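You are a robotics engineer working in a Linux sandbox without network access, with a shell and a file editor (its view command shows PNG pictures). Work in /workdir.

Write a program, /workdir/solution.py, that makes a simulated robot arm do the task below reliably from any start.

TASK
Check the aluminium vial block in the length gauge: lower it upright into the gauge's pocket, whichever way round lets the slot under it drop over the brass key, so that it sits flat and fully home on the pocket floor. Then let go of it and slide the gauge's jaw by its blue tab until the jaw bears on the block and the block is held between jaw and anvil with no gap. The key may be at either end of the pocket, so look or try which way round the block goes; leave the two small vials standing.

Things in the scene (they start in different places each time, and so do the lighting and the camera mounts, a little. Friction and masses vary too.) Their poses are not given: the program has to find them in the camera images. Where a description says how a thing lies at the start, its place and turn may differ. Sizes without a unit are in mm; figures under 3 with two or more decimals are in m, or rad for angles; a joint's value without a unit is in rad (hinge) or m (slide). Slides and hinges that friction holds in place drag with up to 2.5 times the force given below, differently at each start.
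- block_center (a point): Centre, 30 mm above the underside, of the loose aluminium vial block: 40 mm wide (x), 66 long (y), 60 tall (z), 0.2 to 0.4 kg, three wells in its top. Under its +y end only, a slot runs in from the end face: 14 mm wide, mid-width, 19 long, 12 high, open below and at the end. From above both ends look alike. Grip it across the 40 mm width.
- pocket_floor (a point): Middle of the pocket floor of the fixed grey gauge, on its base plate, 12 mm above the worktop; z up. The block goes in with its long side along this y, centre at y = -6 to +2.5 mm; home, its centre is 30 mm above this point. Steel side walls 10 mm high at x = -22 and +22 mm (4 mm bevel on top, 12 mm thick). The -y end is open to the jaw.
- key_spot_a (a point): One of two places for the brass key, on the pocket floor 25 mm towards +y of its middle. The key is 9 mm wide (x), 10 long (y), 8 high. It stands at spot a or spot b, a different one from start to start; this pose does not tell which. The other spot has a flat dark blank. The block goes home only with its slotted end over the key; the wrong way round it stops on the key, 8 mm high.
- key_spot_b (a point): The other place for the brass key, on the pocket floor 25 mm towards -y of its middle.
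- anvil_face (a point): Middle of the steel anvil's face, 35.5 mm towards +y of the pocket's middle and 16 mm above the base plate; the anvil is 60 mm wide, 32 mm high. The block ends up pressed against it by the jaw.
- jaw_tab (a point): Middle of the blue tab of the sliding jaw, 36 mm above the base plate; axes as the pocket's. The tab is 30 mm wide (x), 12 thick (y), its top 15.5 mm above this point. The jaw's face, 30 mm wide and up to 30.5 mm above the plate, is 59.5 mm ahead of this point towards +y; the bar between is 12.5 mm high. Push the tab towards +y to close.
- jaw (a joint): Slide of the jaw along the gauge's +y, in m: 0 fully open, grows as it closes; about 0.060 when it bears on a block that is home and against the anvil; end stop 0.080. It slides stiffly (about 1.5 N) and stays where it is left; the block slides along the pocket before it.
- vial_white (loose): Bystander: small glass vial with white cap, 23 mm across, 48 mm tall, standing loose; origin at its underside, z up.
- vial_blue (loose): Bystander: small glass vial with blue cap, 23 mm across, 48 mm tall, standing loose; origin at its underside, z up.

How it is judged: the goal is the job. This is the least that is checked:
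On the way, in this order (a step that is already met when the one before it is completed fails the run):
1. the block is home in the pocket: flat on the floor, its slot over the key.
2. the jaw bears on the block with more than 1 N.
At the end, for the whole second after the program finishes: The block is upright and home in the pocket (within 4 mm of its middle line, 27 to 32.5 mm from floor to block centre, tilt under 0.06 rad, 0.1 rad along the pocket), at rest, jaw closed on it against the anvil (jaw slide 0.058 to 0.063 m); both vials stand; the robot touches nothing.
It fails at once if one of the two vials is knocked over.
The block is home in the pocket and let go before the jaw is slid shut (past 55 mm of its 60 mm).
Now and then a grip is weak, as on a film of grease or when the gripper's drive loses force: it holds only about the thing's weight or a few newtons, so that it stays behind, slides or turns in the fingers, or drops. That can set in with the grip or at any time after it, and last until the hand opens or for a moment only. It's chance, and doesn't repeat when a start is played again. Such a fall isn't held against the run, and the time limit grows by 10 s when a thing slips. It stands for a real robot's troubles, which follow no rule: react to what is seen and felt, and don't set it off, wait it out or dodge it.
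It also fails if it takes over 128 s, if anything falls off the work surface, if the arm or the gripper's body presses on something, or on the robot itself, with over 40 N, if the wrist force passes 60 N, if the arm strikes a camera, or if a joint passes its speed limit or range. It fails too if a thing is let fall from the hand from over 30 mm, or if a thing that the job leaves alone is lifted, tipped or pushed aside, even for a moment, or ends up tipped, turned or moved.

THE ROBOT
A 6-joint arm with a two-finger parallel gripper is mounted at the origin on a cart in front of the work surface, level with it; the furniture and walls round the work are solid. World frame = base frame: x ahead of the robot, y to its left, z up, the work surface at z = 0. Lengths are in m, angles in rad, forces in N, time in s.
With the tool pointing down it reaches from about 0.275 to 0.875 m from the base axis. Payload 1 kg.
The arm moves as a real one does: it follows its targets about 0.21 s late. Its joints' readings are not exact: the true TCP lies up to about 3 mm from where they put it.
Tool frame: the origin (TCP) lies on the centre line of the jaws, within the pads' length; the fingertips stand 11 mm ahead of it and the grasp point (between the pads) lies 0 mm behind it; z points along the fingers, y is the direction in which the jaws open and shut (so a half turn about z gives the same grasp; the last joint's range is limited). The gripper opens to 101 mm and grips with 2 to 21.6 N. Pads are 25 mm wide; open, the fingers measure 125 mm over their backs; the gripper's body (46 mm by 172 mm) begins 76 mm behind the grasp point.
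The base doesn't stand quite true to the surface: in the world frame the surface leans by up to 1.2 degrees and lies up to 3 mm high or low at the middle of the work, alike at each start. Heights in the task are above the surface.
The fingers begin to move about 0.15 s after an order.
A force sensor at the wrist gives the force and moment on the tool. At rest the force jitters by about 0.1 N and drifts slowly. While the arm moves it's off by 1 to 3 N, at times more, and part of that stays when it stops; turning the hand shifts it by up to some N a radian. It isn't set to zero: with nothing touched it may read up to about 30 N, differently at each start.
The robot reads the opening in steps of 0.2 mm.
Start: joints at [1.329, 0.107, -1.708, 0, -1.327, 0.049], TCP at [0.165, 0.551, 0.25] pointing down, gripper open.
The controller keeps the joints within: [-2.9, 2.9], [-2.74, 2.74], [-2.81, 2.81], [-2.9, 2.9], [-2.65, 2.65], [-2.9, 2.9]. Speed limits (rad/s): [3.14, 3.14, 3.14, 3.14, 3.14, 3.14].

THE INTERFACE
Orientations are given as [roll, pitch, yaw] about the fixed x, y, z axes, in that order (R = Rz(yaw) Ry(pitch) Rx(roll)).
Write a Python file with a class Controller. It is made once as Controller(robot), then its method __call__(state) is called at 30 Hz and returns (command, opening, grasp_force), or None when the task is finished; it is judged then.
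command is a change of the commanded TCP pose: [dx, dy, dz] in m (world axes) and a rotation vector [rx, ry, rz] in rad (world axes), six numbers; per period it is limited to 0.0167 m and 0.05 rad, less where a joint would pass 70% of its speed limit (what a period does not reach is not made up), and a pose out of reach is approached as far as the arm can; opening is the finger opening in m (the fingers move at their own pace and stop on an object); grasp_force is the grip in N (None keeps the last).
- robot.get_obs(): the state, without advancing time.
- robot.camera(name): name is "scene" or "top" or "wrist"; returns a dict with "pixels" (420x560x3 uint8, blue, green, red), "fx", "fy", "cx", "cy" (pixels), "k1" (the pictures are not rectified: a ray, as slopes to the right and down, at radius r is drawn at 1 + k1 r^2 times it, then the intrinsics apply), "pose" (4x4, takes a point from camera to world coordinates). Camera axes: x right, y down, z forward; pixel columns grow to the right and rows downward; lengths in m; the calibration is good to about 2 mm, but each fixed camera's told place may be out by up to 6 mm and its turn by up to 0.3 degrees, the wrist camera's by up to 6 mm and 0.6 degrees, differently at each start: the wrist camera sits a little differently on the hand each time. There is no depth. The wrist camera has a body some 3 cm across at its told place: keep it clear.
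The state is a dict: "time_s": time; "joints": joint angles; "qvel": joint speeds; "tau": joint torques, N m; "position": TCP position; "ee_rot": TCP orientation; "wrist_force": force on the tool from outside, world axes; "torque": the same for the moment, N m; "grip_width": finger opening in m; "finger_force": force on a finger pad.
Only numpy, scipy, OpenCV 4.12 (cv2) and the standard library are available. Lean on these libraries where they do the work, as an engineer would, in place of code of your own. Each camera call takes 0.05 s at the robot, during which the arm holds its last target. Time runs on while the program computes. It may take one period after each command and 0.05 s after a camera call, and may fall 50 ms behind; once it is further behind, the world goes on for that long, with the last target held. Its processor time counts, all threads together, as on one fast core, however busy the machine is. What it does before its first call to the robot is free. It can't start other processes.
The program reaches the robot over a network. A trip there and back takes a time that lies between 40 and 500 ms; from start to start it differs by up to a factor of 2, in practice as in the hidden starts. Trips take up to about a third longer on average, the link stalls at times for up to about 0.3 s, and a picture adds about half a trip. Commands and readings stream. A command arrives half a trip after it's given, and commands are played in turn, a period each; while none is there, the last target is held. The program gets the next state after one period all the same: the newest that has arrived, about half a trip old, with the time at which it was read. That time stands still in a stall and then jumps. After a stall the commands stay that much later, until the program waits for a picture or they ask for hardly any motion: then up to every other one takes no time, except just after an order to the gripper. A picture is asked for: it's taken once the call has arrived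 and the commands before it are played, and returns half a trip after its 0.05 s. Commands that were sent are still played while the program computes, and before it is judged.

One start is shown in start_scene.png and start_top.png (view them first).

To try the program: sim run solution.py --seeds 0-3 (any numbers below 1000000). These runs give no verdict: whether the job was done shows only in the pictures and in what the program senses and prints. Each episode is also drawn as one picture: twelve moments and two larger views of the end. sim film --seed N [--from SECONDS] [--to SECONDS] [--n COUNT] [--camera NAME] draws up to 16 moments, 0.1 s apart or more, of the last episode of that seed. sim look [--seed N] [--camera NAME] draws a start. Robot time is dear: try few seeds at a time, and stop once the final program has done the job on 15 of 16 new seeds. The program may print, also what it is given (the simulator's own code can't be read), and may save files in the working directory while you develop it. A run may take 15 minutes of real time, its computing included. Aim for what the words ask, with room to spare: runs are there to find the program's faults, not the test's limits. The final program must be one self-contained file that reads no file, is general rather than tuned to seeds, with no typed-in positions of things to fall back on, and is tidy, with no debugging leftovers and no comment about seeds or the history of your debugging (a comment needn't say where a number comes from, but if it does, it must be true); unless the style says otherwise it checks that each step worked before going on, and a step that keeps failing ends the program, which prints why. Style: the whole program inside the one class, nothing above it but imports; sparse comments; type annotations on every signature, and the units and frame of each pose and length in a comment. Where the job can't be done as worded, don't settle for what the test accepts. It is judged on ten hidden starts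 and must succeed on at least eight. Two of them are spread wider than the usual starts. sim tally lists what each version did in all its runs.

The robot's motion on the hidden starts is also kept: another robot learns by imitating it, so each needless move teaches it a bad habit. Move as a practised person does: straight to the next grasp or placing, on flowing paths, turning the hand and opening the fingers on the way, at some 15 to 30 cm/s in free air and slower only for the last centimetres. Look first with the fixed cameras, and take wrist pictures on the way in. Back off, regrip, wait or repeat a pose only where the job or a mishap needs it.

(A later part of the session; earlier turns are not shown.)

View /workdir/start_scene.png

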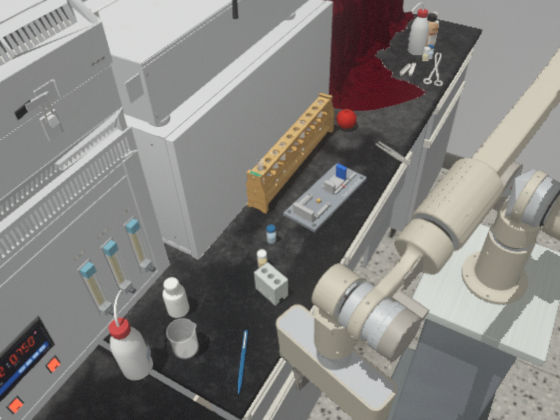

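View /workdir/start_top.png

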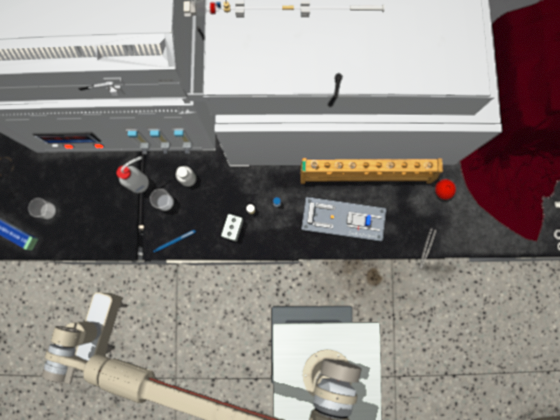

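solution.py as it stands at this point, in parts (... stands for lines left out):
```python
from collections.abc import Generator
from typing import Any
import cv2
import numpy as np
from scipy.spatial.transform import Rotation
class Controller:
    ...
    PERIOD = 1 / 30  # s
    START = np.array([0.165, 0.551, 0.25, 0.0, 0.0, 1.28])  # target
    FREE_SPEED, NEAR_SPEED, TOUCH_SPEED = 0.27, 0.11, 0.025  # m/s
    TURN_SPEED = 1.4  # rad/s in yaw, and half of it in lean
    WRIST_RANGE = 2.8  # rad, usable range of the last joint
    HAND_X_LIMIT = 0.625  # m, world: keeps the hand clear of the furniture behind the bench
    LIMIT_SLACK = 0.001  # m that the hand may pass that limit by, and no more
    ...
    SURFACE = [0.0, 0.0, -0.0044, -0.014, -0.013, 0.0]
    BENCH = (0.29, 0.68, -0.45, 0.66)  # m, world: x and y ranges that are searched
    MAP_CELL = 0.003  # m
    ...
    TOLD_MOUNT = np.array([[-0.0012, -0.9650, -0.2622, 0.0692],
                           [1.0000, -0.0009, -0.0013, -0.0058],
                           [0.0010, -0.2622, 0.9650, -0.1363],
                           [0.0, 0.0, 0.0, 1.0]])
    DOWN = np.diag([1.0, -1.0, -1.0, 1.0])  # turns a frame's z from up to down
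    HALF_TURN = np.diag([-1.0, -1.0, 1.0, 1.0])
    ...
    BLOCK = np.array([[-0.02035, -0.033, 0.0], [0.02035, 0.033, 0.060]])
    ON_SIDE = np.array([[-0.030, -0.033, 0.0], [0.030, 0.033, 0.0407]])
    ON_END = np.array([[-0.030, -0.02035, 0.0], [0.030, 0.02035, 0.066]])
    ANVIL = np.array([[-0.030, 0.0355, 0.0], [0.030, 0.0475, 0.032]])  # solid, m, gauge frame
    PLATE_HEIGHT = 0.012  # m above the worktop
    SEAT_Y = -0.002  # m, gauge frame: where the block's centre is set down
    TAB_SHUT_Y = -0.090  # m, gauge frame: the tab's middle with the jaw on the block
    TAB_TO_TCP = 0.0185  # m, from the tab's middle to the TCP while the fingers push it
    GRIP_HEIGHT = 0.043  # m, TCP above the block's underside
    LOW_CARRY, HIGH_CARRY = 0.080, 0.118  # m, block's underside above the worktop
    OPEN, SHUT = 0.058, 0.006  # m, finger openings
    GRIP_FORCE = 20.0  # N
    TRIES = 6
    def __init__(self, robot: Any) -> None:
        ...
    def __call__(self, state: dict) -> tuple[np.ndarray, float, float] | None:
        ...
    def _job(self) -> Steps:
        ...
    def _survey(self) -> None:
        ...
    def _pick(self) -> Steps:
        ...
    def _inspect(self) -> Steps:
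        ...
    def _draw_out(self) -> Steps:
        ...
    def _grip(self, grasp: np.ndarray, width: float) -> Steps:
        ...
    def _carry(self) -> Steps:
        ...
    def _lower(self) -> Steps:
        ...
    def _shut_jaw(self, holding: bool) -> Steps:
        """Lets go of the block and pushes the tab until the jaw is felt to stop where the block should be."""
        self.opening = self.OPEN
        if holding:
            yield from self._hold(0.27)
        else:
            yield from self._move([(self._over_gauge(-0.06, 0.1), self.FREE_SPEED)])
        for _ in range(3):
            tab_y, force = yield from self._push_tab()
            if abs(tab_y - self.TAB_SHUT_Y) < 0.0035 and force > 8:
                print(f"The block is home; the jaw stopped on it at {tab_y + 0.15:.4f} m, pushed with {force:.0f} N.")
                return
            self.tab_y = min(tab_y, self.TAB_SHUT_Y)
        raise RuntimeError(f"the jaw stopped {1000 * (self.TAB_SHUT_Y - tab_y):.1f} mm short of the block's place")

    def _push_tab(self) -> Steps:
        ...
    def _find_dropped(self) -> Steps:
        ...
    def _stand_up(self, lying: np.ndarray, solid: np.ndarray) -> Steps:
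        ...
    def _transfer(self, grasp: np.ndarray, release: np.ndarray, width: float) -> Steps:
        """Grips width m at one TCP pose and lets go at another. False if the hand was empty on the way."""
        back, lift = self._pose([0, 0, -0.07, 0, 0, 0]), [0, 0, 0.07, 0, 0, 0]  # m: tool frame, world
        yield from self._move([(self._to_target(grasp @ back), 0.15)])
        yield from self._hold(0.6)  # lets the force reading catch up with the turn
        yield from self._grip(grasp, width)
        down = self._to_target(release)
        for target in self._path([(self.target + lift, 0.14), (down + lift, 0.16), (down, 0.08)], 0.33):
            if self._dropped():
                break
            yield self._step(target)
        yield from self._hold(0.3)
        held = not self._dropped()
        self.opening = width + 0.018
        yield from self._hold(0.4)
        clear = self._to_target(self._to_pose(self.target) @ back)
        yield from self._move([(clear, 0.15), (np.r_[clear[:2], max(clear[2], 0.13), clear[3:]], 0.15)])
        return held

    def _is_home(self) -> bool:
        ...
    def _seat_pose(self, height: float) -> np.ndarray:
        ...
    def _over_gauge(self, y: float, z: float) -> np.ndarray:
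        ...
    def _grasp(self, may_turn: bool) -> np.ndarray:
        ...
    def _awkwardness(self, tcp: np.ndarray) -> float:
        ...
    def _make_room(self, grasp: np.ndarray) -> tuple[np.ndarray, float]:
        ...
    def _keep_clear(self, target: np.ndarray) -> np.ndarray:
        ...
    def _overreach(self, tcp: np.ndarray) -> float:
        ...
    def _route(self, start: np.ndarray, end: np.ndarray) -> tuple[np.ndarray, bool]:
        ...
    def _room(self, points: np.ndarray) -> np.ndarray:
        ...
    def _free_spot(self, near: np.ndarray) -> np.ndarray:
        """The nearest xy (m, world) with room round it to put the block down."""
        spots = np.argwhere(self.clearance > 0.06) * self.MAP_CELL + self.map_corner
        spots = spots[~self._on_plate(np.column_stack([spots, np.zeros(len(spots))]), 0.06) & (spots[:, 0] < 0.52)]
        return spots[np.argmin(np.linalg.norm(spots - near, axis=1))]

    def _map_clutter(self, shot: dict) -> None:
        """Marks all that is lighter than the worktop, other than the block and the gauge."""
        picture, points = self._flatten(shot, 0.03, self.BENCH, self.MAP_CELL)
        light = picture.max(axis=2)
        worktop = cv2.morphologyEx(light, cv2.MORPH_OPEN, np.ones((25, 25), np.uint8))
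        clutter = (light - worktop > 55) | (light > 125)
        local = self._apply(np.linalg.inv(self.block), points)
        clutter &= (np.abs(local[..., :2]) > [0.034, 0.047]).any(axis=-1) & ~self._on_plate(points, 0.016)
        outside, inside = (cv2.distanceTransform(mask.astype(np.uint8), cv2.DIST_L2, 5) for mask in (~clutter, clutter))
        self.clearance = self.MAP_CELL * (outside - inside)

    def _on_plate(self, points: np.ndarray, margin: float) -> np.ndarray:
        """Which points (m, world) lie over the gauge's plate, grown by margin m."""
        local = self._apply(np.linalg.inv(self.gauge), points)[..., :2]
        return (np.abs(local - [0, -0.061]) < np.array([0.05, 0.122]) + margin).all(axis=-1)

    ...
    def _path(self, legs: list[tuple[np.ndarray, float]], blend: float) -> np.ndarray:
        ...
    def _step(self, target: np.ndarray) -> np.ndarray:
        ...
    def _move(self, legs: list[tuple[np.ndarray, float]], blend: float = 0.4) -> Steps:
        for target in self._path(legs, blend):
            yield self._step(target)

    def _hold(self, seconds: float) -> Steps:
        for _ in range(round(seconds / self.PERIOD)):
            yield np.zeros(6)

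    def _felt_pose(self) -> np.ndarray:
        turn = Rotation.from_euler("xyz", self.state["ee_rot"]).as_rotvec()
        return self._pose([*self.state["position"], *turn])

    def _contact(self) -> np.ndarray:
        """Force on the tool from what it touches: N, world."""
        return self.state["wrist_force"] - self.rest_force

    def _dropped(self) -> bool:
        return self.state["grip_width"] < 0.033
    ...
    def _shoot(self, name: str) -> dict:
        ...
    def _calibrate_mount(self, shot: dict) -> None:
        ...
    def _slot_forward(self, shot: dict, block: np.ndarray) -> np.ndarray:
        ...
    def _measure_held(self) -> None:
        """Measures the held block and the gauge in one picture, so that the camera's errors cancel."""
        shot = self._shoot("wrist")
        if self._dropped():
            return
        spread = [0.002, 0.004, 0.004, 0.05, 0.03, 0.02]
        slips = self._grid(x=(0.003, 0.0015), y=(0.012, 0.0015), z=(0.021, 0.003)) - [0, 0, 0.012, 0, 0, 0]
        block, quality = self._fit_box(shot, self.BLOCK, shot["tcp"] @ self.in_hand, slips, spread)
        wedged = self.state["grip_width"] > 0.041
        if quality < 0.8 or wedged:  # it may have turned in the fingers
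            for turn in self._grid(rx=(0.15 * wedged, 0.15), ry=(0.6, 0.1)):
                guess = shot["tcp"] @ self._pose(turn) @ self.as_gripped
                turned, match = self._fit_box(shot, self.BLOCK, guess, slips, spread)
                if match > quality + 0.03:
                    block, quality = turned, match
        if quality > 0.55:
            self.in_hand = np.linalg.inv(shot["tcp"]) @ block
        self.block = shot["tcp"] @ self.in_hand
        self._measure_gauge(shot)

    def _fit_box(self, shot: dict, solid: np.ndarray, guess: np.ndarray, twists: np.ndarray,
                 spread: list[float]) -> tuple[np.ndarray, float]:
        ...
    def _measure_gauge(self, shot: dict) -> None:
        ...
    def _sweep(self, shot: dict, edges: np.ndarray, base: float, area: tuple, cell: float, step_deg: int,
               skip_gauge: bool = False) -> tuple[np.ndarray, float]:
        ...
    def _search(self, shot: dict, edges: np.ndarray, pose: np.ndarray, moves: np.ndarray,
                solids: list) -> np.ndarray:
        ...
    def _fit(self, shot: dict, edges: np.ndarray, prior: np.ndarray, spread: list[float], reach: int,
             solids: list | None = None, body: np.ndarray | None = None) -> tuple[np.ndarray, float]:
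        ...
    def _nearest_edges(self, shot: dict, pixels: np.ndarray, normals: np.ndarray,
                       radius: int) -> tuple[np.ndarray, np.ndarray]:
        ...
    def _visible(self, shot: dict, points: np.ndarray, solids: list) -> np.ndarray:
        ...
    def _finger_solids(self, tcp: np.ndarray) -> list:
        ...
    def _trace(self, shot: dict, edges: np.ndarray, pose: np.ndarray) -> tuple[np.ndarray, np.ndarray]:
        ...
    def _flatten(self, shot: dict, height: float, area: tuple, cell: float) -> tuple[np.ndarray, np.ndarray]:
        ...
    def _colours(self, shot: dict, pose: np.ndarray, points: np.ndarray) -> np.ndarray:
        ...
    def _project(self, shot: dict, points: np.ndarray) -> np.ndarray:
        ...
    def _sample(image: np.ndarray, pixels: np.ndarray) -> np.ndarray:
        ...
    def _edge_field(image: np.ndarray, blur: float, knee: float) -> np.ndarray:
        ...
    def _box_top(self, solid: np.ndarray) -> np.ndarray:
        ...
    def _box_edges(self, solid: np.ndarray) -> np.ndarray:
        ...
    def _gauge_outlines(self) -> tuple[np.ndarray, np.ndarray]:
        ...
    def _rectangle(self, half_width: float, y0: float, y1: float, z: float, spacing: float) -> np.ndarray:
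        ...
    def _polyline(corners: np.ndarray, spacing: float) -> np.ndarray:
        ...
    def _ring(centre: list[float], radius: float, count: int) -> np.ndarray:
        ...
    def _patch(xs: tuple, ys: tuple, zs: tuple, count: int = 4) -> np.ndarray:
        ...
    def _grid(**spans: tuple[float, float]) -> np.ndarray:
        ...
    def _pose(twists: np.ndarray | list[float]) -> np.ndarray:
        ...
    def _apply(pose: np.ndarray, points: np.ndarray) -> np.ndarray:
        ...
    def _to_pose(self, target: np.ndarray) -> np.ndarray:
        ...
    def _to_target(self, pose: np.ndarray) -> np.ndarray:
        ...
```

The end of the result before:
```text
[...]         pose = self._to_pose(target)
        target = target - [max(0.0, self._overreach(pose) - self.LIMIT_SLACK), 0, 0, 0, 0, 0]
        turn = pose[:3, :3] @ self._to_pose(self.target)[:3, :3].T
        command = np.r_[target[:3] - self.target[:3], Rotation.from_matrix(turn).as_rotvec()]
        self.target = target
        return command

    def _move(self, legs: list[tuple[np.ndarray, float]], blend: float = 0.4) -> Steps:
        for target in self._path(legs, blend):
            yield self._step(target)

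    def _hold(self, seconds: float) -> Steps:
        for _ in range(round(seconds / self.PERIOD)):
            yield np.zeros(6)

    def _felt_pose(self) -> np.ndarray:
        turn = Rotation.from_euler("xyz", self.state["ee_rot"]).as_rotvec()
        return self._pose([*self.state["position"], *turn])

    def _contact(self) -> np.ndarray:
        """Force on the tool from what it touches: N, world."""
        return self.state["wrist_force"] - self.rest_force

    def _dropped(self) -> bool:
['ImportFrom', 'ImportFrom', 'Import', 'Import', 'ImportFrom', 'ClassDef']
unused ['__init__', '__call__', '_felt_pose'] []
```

```bash
cd /workdir; cat > ed.py <<'E'
s=open('solution.py').read()
def rep(a,b):
    global s
    assert s.count(a)==1,(a,s.count(a));s=s.replace(a,b)
i=s.index("    def _felt_pose(");j=s.index("    def _contact(");s=s[:i]+s[j:]
rep('''(down, 0.08)], 0.33):
            if self._dropped():''','''(down, 0.08)], 0.33):
            if self._dropped() or self._contact()[2] > 18:''')
rep('''        spots = spots[~self._on_plate(np.column_stack([spots, np.zeros(len(spots))]), 0.06) & (spots[:, 0] < 0.52)]
''','''        off_plate = ~self._on_plate(np.column_stack([spots, np.zeros(len(spots))]), 0.06)
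        spots = spots[off_plate & (spots[:, 0] < self.HAND_X_LIMIT - 0.105)]
''')
rep('''        local = self._apply(np.linalg.inv(self.block), points)
''','''        local = self._apply(np.linalg.inv(self.block), points)  # m, block frame
''')
rep('''points)[..., :2]
''','''points)[..., :2]  # m, gauge frame
''')
rep('''[0, 0, 0.012, 0, 0, 0]
''','''[0, 0, 0.012, 0, 0, 0]  # m
''')
rep('''                print(f"The block is home; the jaw stopped on it at {tab_y + 0.15:.4f} m, pushed with {force:.0f} N.")
''','''                slide = 0.060 + tab_y - self.TAB_SHUT_Y  # m
                print(f"The block is home; the jaw stopped on it at {slide:.4f} m, pushed with {force:.0f} N.")
''')
open('solution.py','w').write(s)
E
python3 ed.py; awk 'length>120' solution.py; sim run solution.py --seeds 2000-2003;  sim run solution.py --seeds 2004-2007
```

```text
seed 2000: ran (16.67 s, 0.42 s of it while the program computed)
  peaks (forces smoothed over 0.04 s; joint_speed as a share of its limit): {'wrist_N': 19.61, 'joint_speed': 0.55}
  printed:
    The block is home; the jaw stopped on it at 0.0610 m, pushed with 19 N.
seed 2001: ran (15.6 s, 0.62 s of it while the program computed)
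  peaks (forces smoothed over 0.04 s; joint_speed as a share of its limit): {'wrist_N': 18.81, 'joint_speed': 0.46}
  printed:
    The block is home; the jaw stopped on it at 0.0608 m, pushed with 18 N.
seed 2002: ran (19.97 s, 0.43 s of it while the program computed)
  peaks (forces smoothed over 0.04 s; joint_speed as a share of its limit): {'wrist_N': 19.15, 'joint_speed': 0.34}
  printed:
    The block slipped out of the hand.
    The block is home; the jaw stopped on it at 0.0596 m, pushed with 19 N.
seed 2003: ran (19.55 s, 0.4 s of it while the program computed)
  peaks (forces smoothed over 0.04 s; joint_speed as a share of its limit): {'wrist_N': 17.35, 'joint_speed': 0.53}
  printed:
    The block slipped out of the hand.
    The block is home; the jaw stopped on it at 0.0608 m, pushed with 17 N.
seed 2000 drawn, picture: /workdir/pics/film_39_2000.png
seed 2001 drawn, picture: /workdir/pics/film_39_2001.png
seed 2002 drawn, picture: /workdir/pics/film_39_2002.png
seed 2003 drawn, picture: /workdir/pics/film_39_2003.png
4 run
seed 2004: ran (15.0 s, 0.43 s of it while the program computed)
  peaks (forces smoothed over 0.04 s; joint_speed as a share of its limit): {'wrist_N': 16.58, 'joint_speed': 0.26}
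  printed:
    The block is home; the jaw stopped on it at 0.0609 m, pushed with 16 N.
seed 2005: ran (17.37 s, 0.39 s of it while the program computed)
  peaks (forces smoothed over 0.04 s; joint_speed as a share of its limit): {'wrist_N': 19.76, 'joint_speed': 0.46}
  printed:
    The block is home; the jaw stopped on it at 0.0598 m, pushed with 19 N.
seed 2006: ran (15.92 s, 0.38 s of it while the program computed)
  peaks (forces smoothed over 0.04 s; joint_speed as a share of its limit): {'wrist_N': 15.96, 'joint_speed': 0.4}
  printed:
    The block is home; the jaw stopped on it at 0.0598 m, pushed with 16 N.
seed 2007: ran (16.04 s, 0.43 s of it while the program computed)
  peaks (forces smoothed over 0.04 s; joint_speed as a share of its limit): {'wrist_N': 17.94, 'joint_speed': 0.59}
  printed:
    The block is home; the jaw stopped on it at 0.0610 m, pushed with 18 N.
seed 2004 drawn, picture: /workdir/pics/film_43_2004.png
seed 2005 drawn, picture: /workdir/pics/film_43_2005.png
seed 2006 drawn, picture: /workdir/pics/film_43_2006.png
seed 2007 drawn, picture: /workdir/pics/film_43_2007.png
4 run
```

```bash
cd /workdir && sim run solution.py --seeds 2008-2011 2>&1 | tail -60
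```

```text
seed 2008: ran (19.43 s, 0.43 s of it while the program computed)
  peaks (forces smoothed over 0.04 s; joint_speed as a share of its limit): {'wrist_N': 20.35, 'joint_speed': 0.34}
  printed:
    The block slipped out of the hand.
    The block is home; the jaw stopped on it at 0.0598 m, pushed with 19 N.
seed 2009: ran (14.64 s, 0.43 s of it while the program computed)
  peaks (forces smoothed over 0.04 s; joint_speed as a share of its limit): {'wrist_N': 16.6, 'joint_speed': 0.37}
  printed:
    The block is home; the jaw stopped on it at 0.0611 m, pushed with 17 N.
seed 2010: ran (18.88 s, 0.44 s of it while the program computed)
  peaks (forces smoothed over 0.04 s; joint_speed as a share of its limit): {'wrist_N': 18.32, 'joint_speed': 0.34}
  printed:
    The block slipped out of the hand.
    The block is home; the jaw stopped on it at 0.0598 m, pushed with 17 N.
seed 2011: ran (16.88 s, 0.45 s of it while the program computed)
  peaks (forces smoothed over 0.04 s; joint_speed as a share of its limit): {'wrist_N': 20.66, 'joint_speed': 0.38}
  printed:
    The block is home; the jaw stopped on it at 0.0598 m, pushed with 20 N.
seed 2008 drawn, picture: /workdir/pics/film_47_2008.png
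seed 2009 drawn, picture: /workdir/pics/film_47_2009.png
seed 2010 drawn, picture: /workdir/pics/film_47_2010.png
seed 2011 drawn, picture: /workdir/pics/film_47_2011.png
4 run
```

```bash
cd /workdir && sim run solution.py --seeds 2012-2015 2>&1 | tail -60
```

```text
seed 2012: ran (15.73 s, 0.38 s of it while the program computed)
  peaks (forces smoothed over 0.04 s; joint_speed as a share of its limit): {'wrist_N': 16.39, 'joint_speed': 0.36}
  printed:
    The block is home; the jaw stopped on it at 0.0598 m, pushed with 17 N.
seed 2013: ran (15.74 s, 0.33 s of it while the program computed)
  peaks (forces smoothed over 0.04 s; joint_speed as a share of its limit): {'wrist_N': 18.47, 'joint_speed': 0.38}
  printed:
    The block is home; the jaw stopped on it at 0.0598 m, pushed with 18 N.
seed 2014: ran (15.73 s, 0.38 s of it while the program computed)
  peaks (forces smoothed over 0.04 s; joint_speed as a share of its limit): {'wrist_N': 20.4, 'joint_speed': 0.33}
  printed:
    The block is home; the jaw stopped on it at 0.0598 m, pushed with 20 N.
seed 2015: ran (16.62 s, 0.37 s of it while the program computed)
  peaks (forces smoothed over 0.04 s; joint_speed as a share of its limit): {'wrist_N': 21.13, 'joint_speed': 0.61}
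  printed:
    The block is home; the jaw stopped on it at 0.0610 m, pushed with 18 N.
seed 2012 drawn, picture: /workdir/pics/film_51_2012.png
seed 2013 drawn, picture: /workdir/pics/film_51_2013.png
seed 2014 drawn, picture: /workdir/pics/film_51_2014.png
seed 2015 drawn, picture: /workdir/pics/film_51_2015.png
4 run
```

```bash
cd /workdir && python3 -c "
import cv2,glob,numpy as np
for k,seeds in enumerate([range(2000,2008),range(2008,2016)]):
    t=[]
    for s in seeds:
        f=sorted(glob.glob(f'pics/film_*_{s}.png'))[-1]
        im=cv2.imread(f)[675:]
        im=cv2.resize(im,(960,360),interpolation=cv2.INTER_AREA)
        cv2.putText(im,str(s),(10,50),0,1,(0,0,255),2)
        t.append(im)
    cv2.imwrite(f'end{k}.png',np.vstack([np.hstack(t[i:i+2]) for i in range(0,8,2)]))
"; sim tally | tail -40
```

View /workdir/end0.png

View /workdir/end1.png

```text
versions 1-7: 14 runs
version 8, fault.py: 1 runs, on seeds 10; peak wrist force 14 N, highest fall 51 mm, largest shift of a thing to be left alone 0 mm
version 9, fault.py: 1 runs, on seeds 10; peak wrist force 8 N, highest fall 52 mm, largest shift of a thing to be left alone 0 mm
version 10, fault.py: 1 runs, on seeds 3; peak wrist force 17 N, highest fall 0 mm, largest shift of a thing to be left alone 0 mm
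version 11, fault.py: 1 runs, on seeds 10; peak wrist force 17 N, highest fall 0 mm, largest shift of a thing to be left alone 0 mm
version 12, fault.py: 1 runs, on seeds 12; peak wrist force 18 N, highest fall 24 mm, largest shift of a thing to be left alone 0 mm
version 13, fault.py: 1 runs, on seeds 13; peak wrist force 3 N, highest fall 614 mm, largest shift of a thing to be left alone 0 mm
version 14, dbg.py: 3 runs, on seeds 9,44,53; peak wrist force 22 N, highest fall 0 mm, largest shift of a thing to be left alone 0 mm
version 15, dbg.py: 2 runs, on seeds 9,44; peak wrist force 21 N, highest fall 0 mm, largest shift of a thing to be left alone 0 mm
version 16, solution.py: 5 runs, on seeds 44,1000-1003; peak wrist force 50 N, highest fall 0 mm, largest shift of a thing to be left alone 0 mm
version 17, dbg.py: 1 runs, on seeds 1000; peak wrist force 17 N, highest fall 0 mm, largest shift of a thing to be left alone 0 mm
version 18, solution.py: 4 runs, on seeds 5,44,128,177; peak wrist force 23 N, highest fall 0 mm, largest shift of a thing to be left alone 0 mm
version 19, solution.py as it stands: 16 runs, on seeds 2000-2015; peak wrist force 21 N, highest fall 0 mm, largest shift of a thing to be left alone 0 mm
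```

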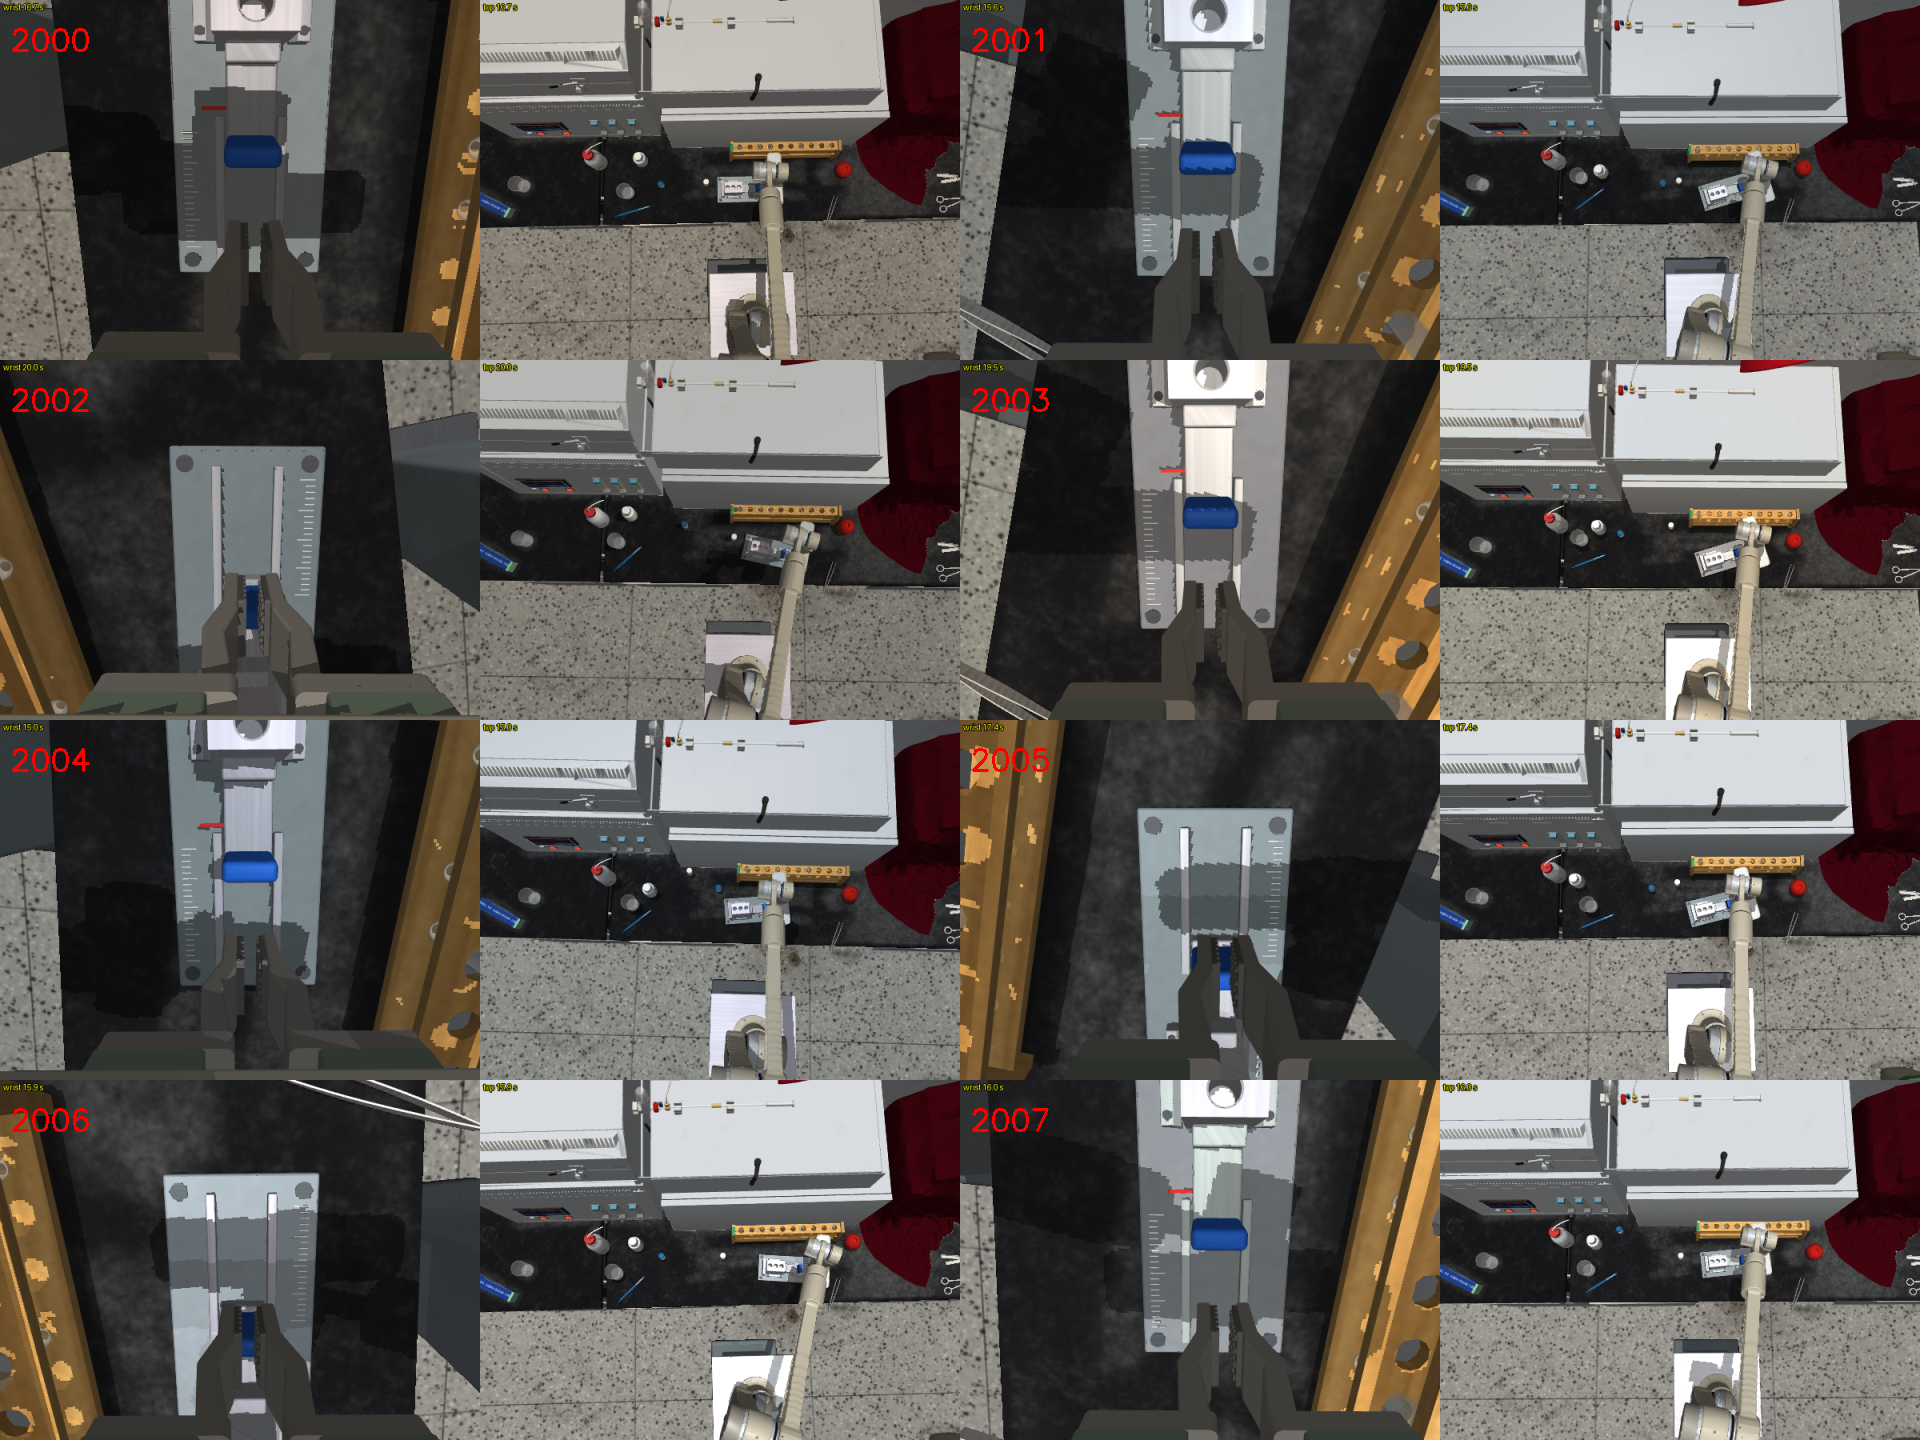

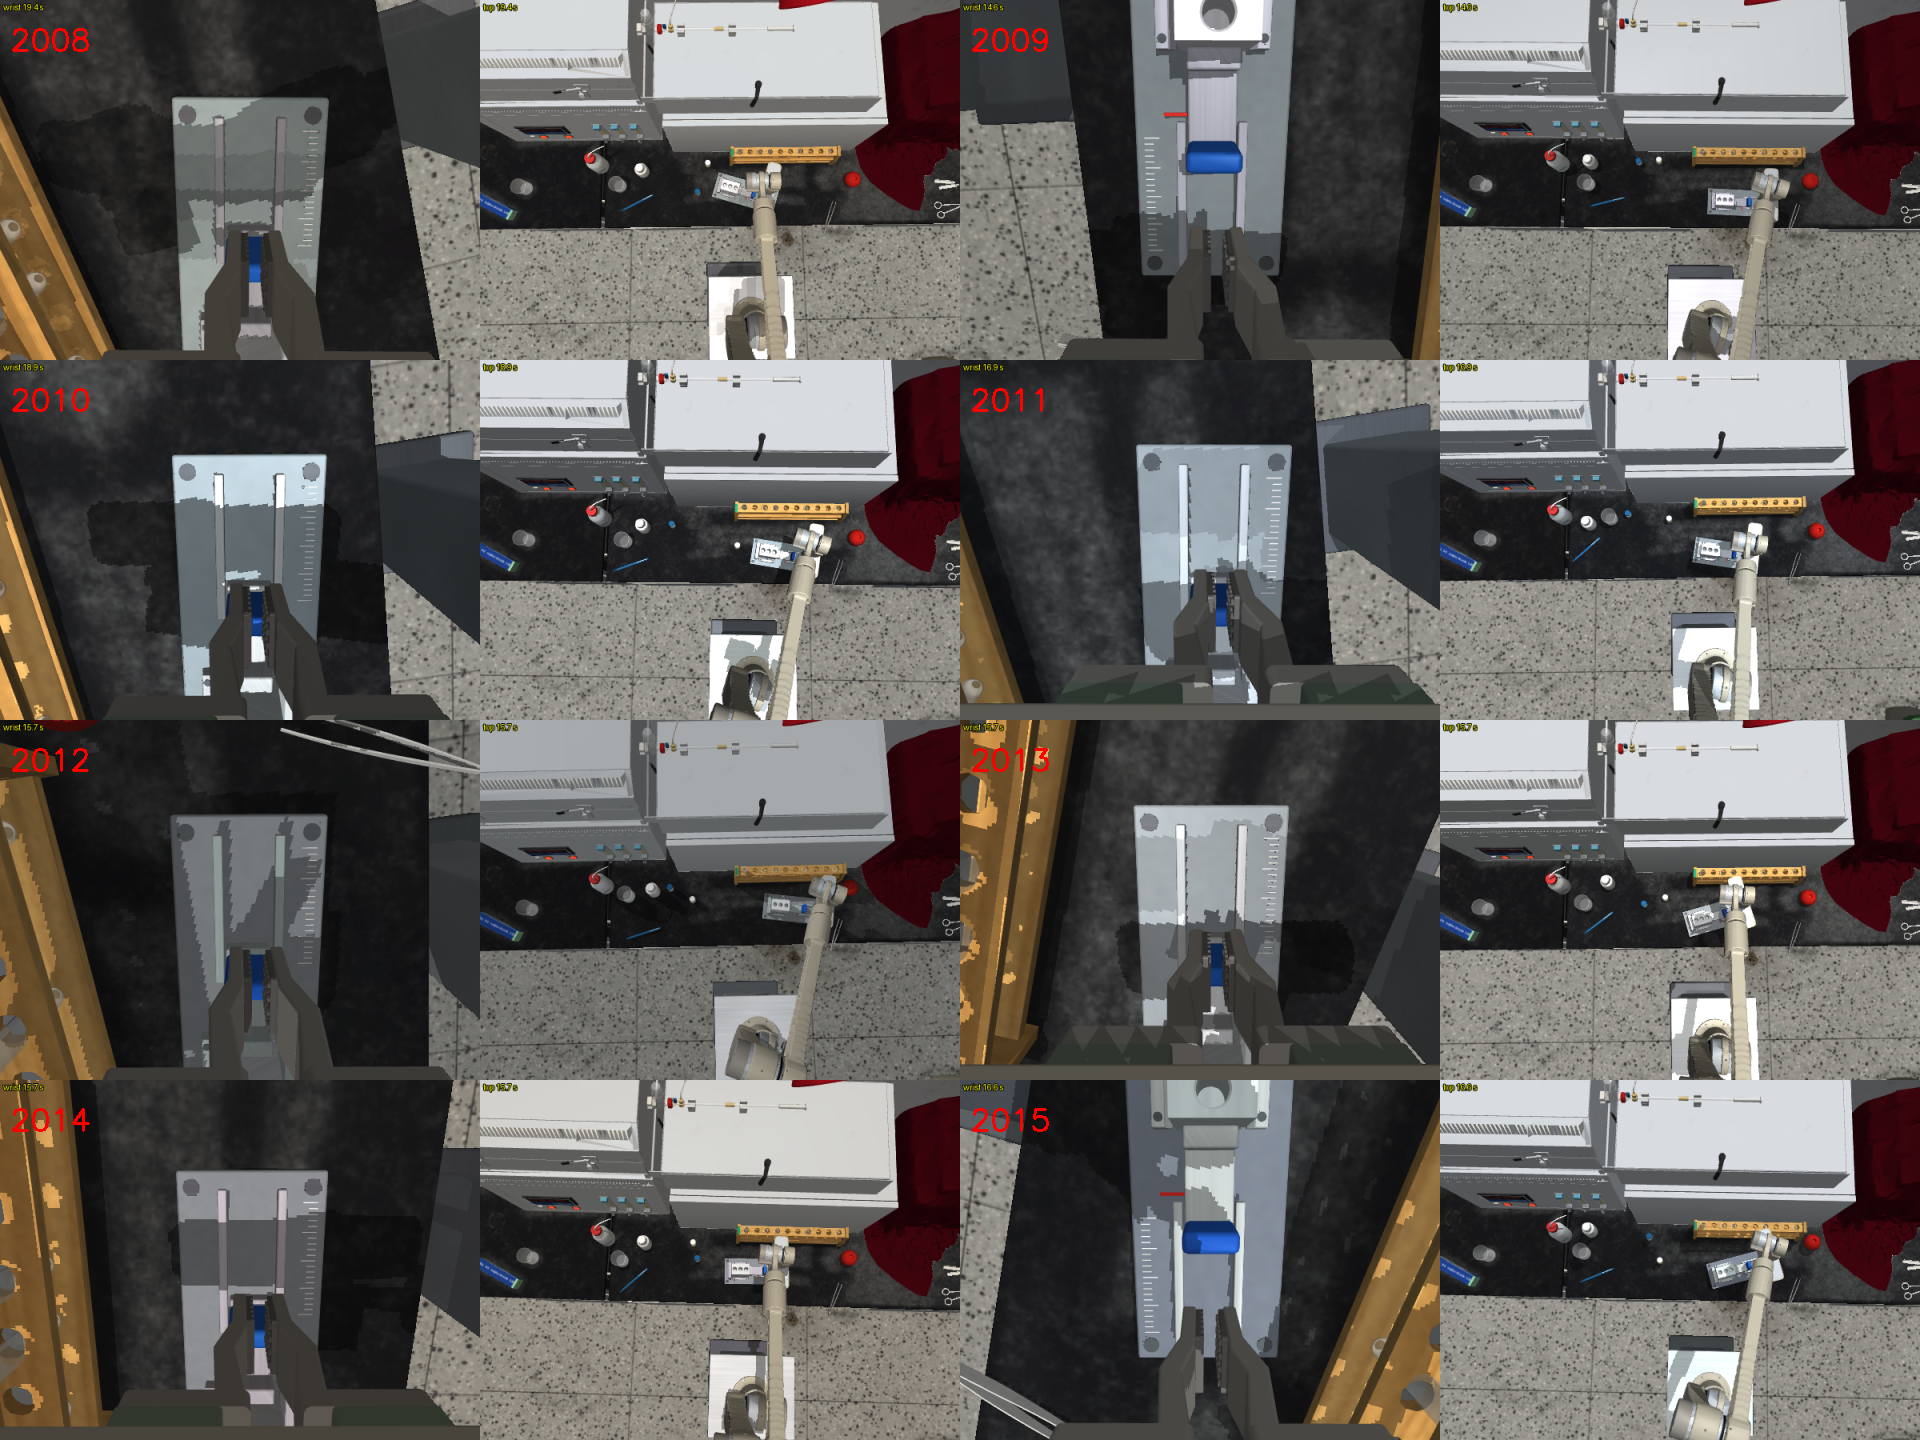

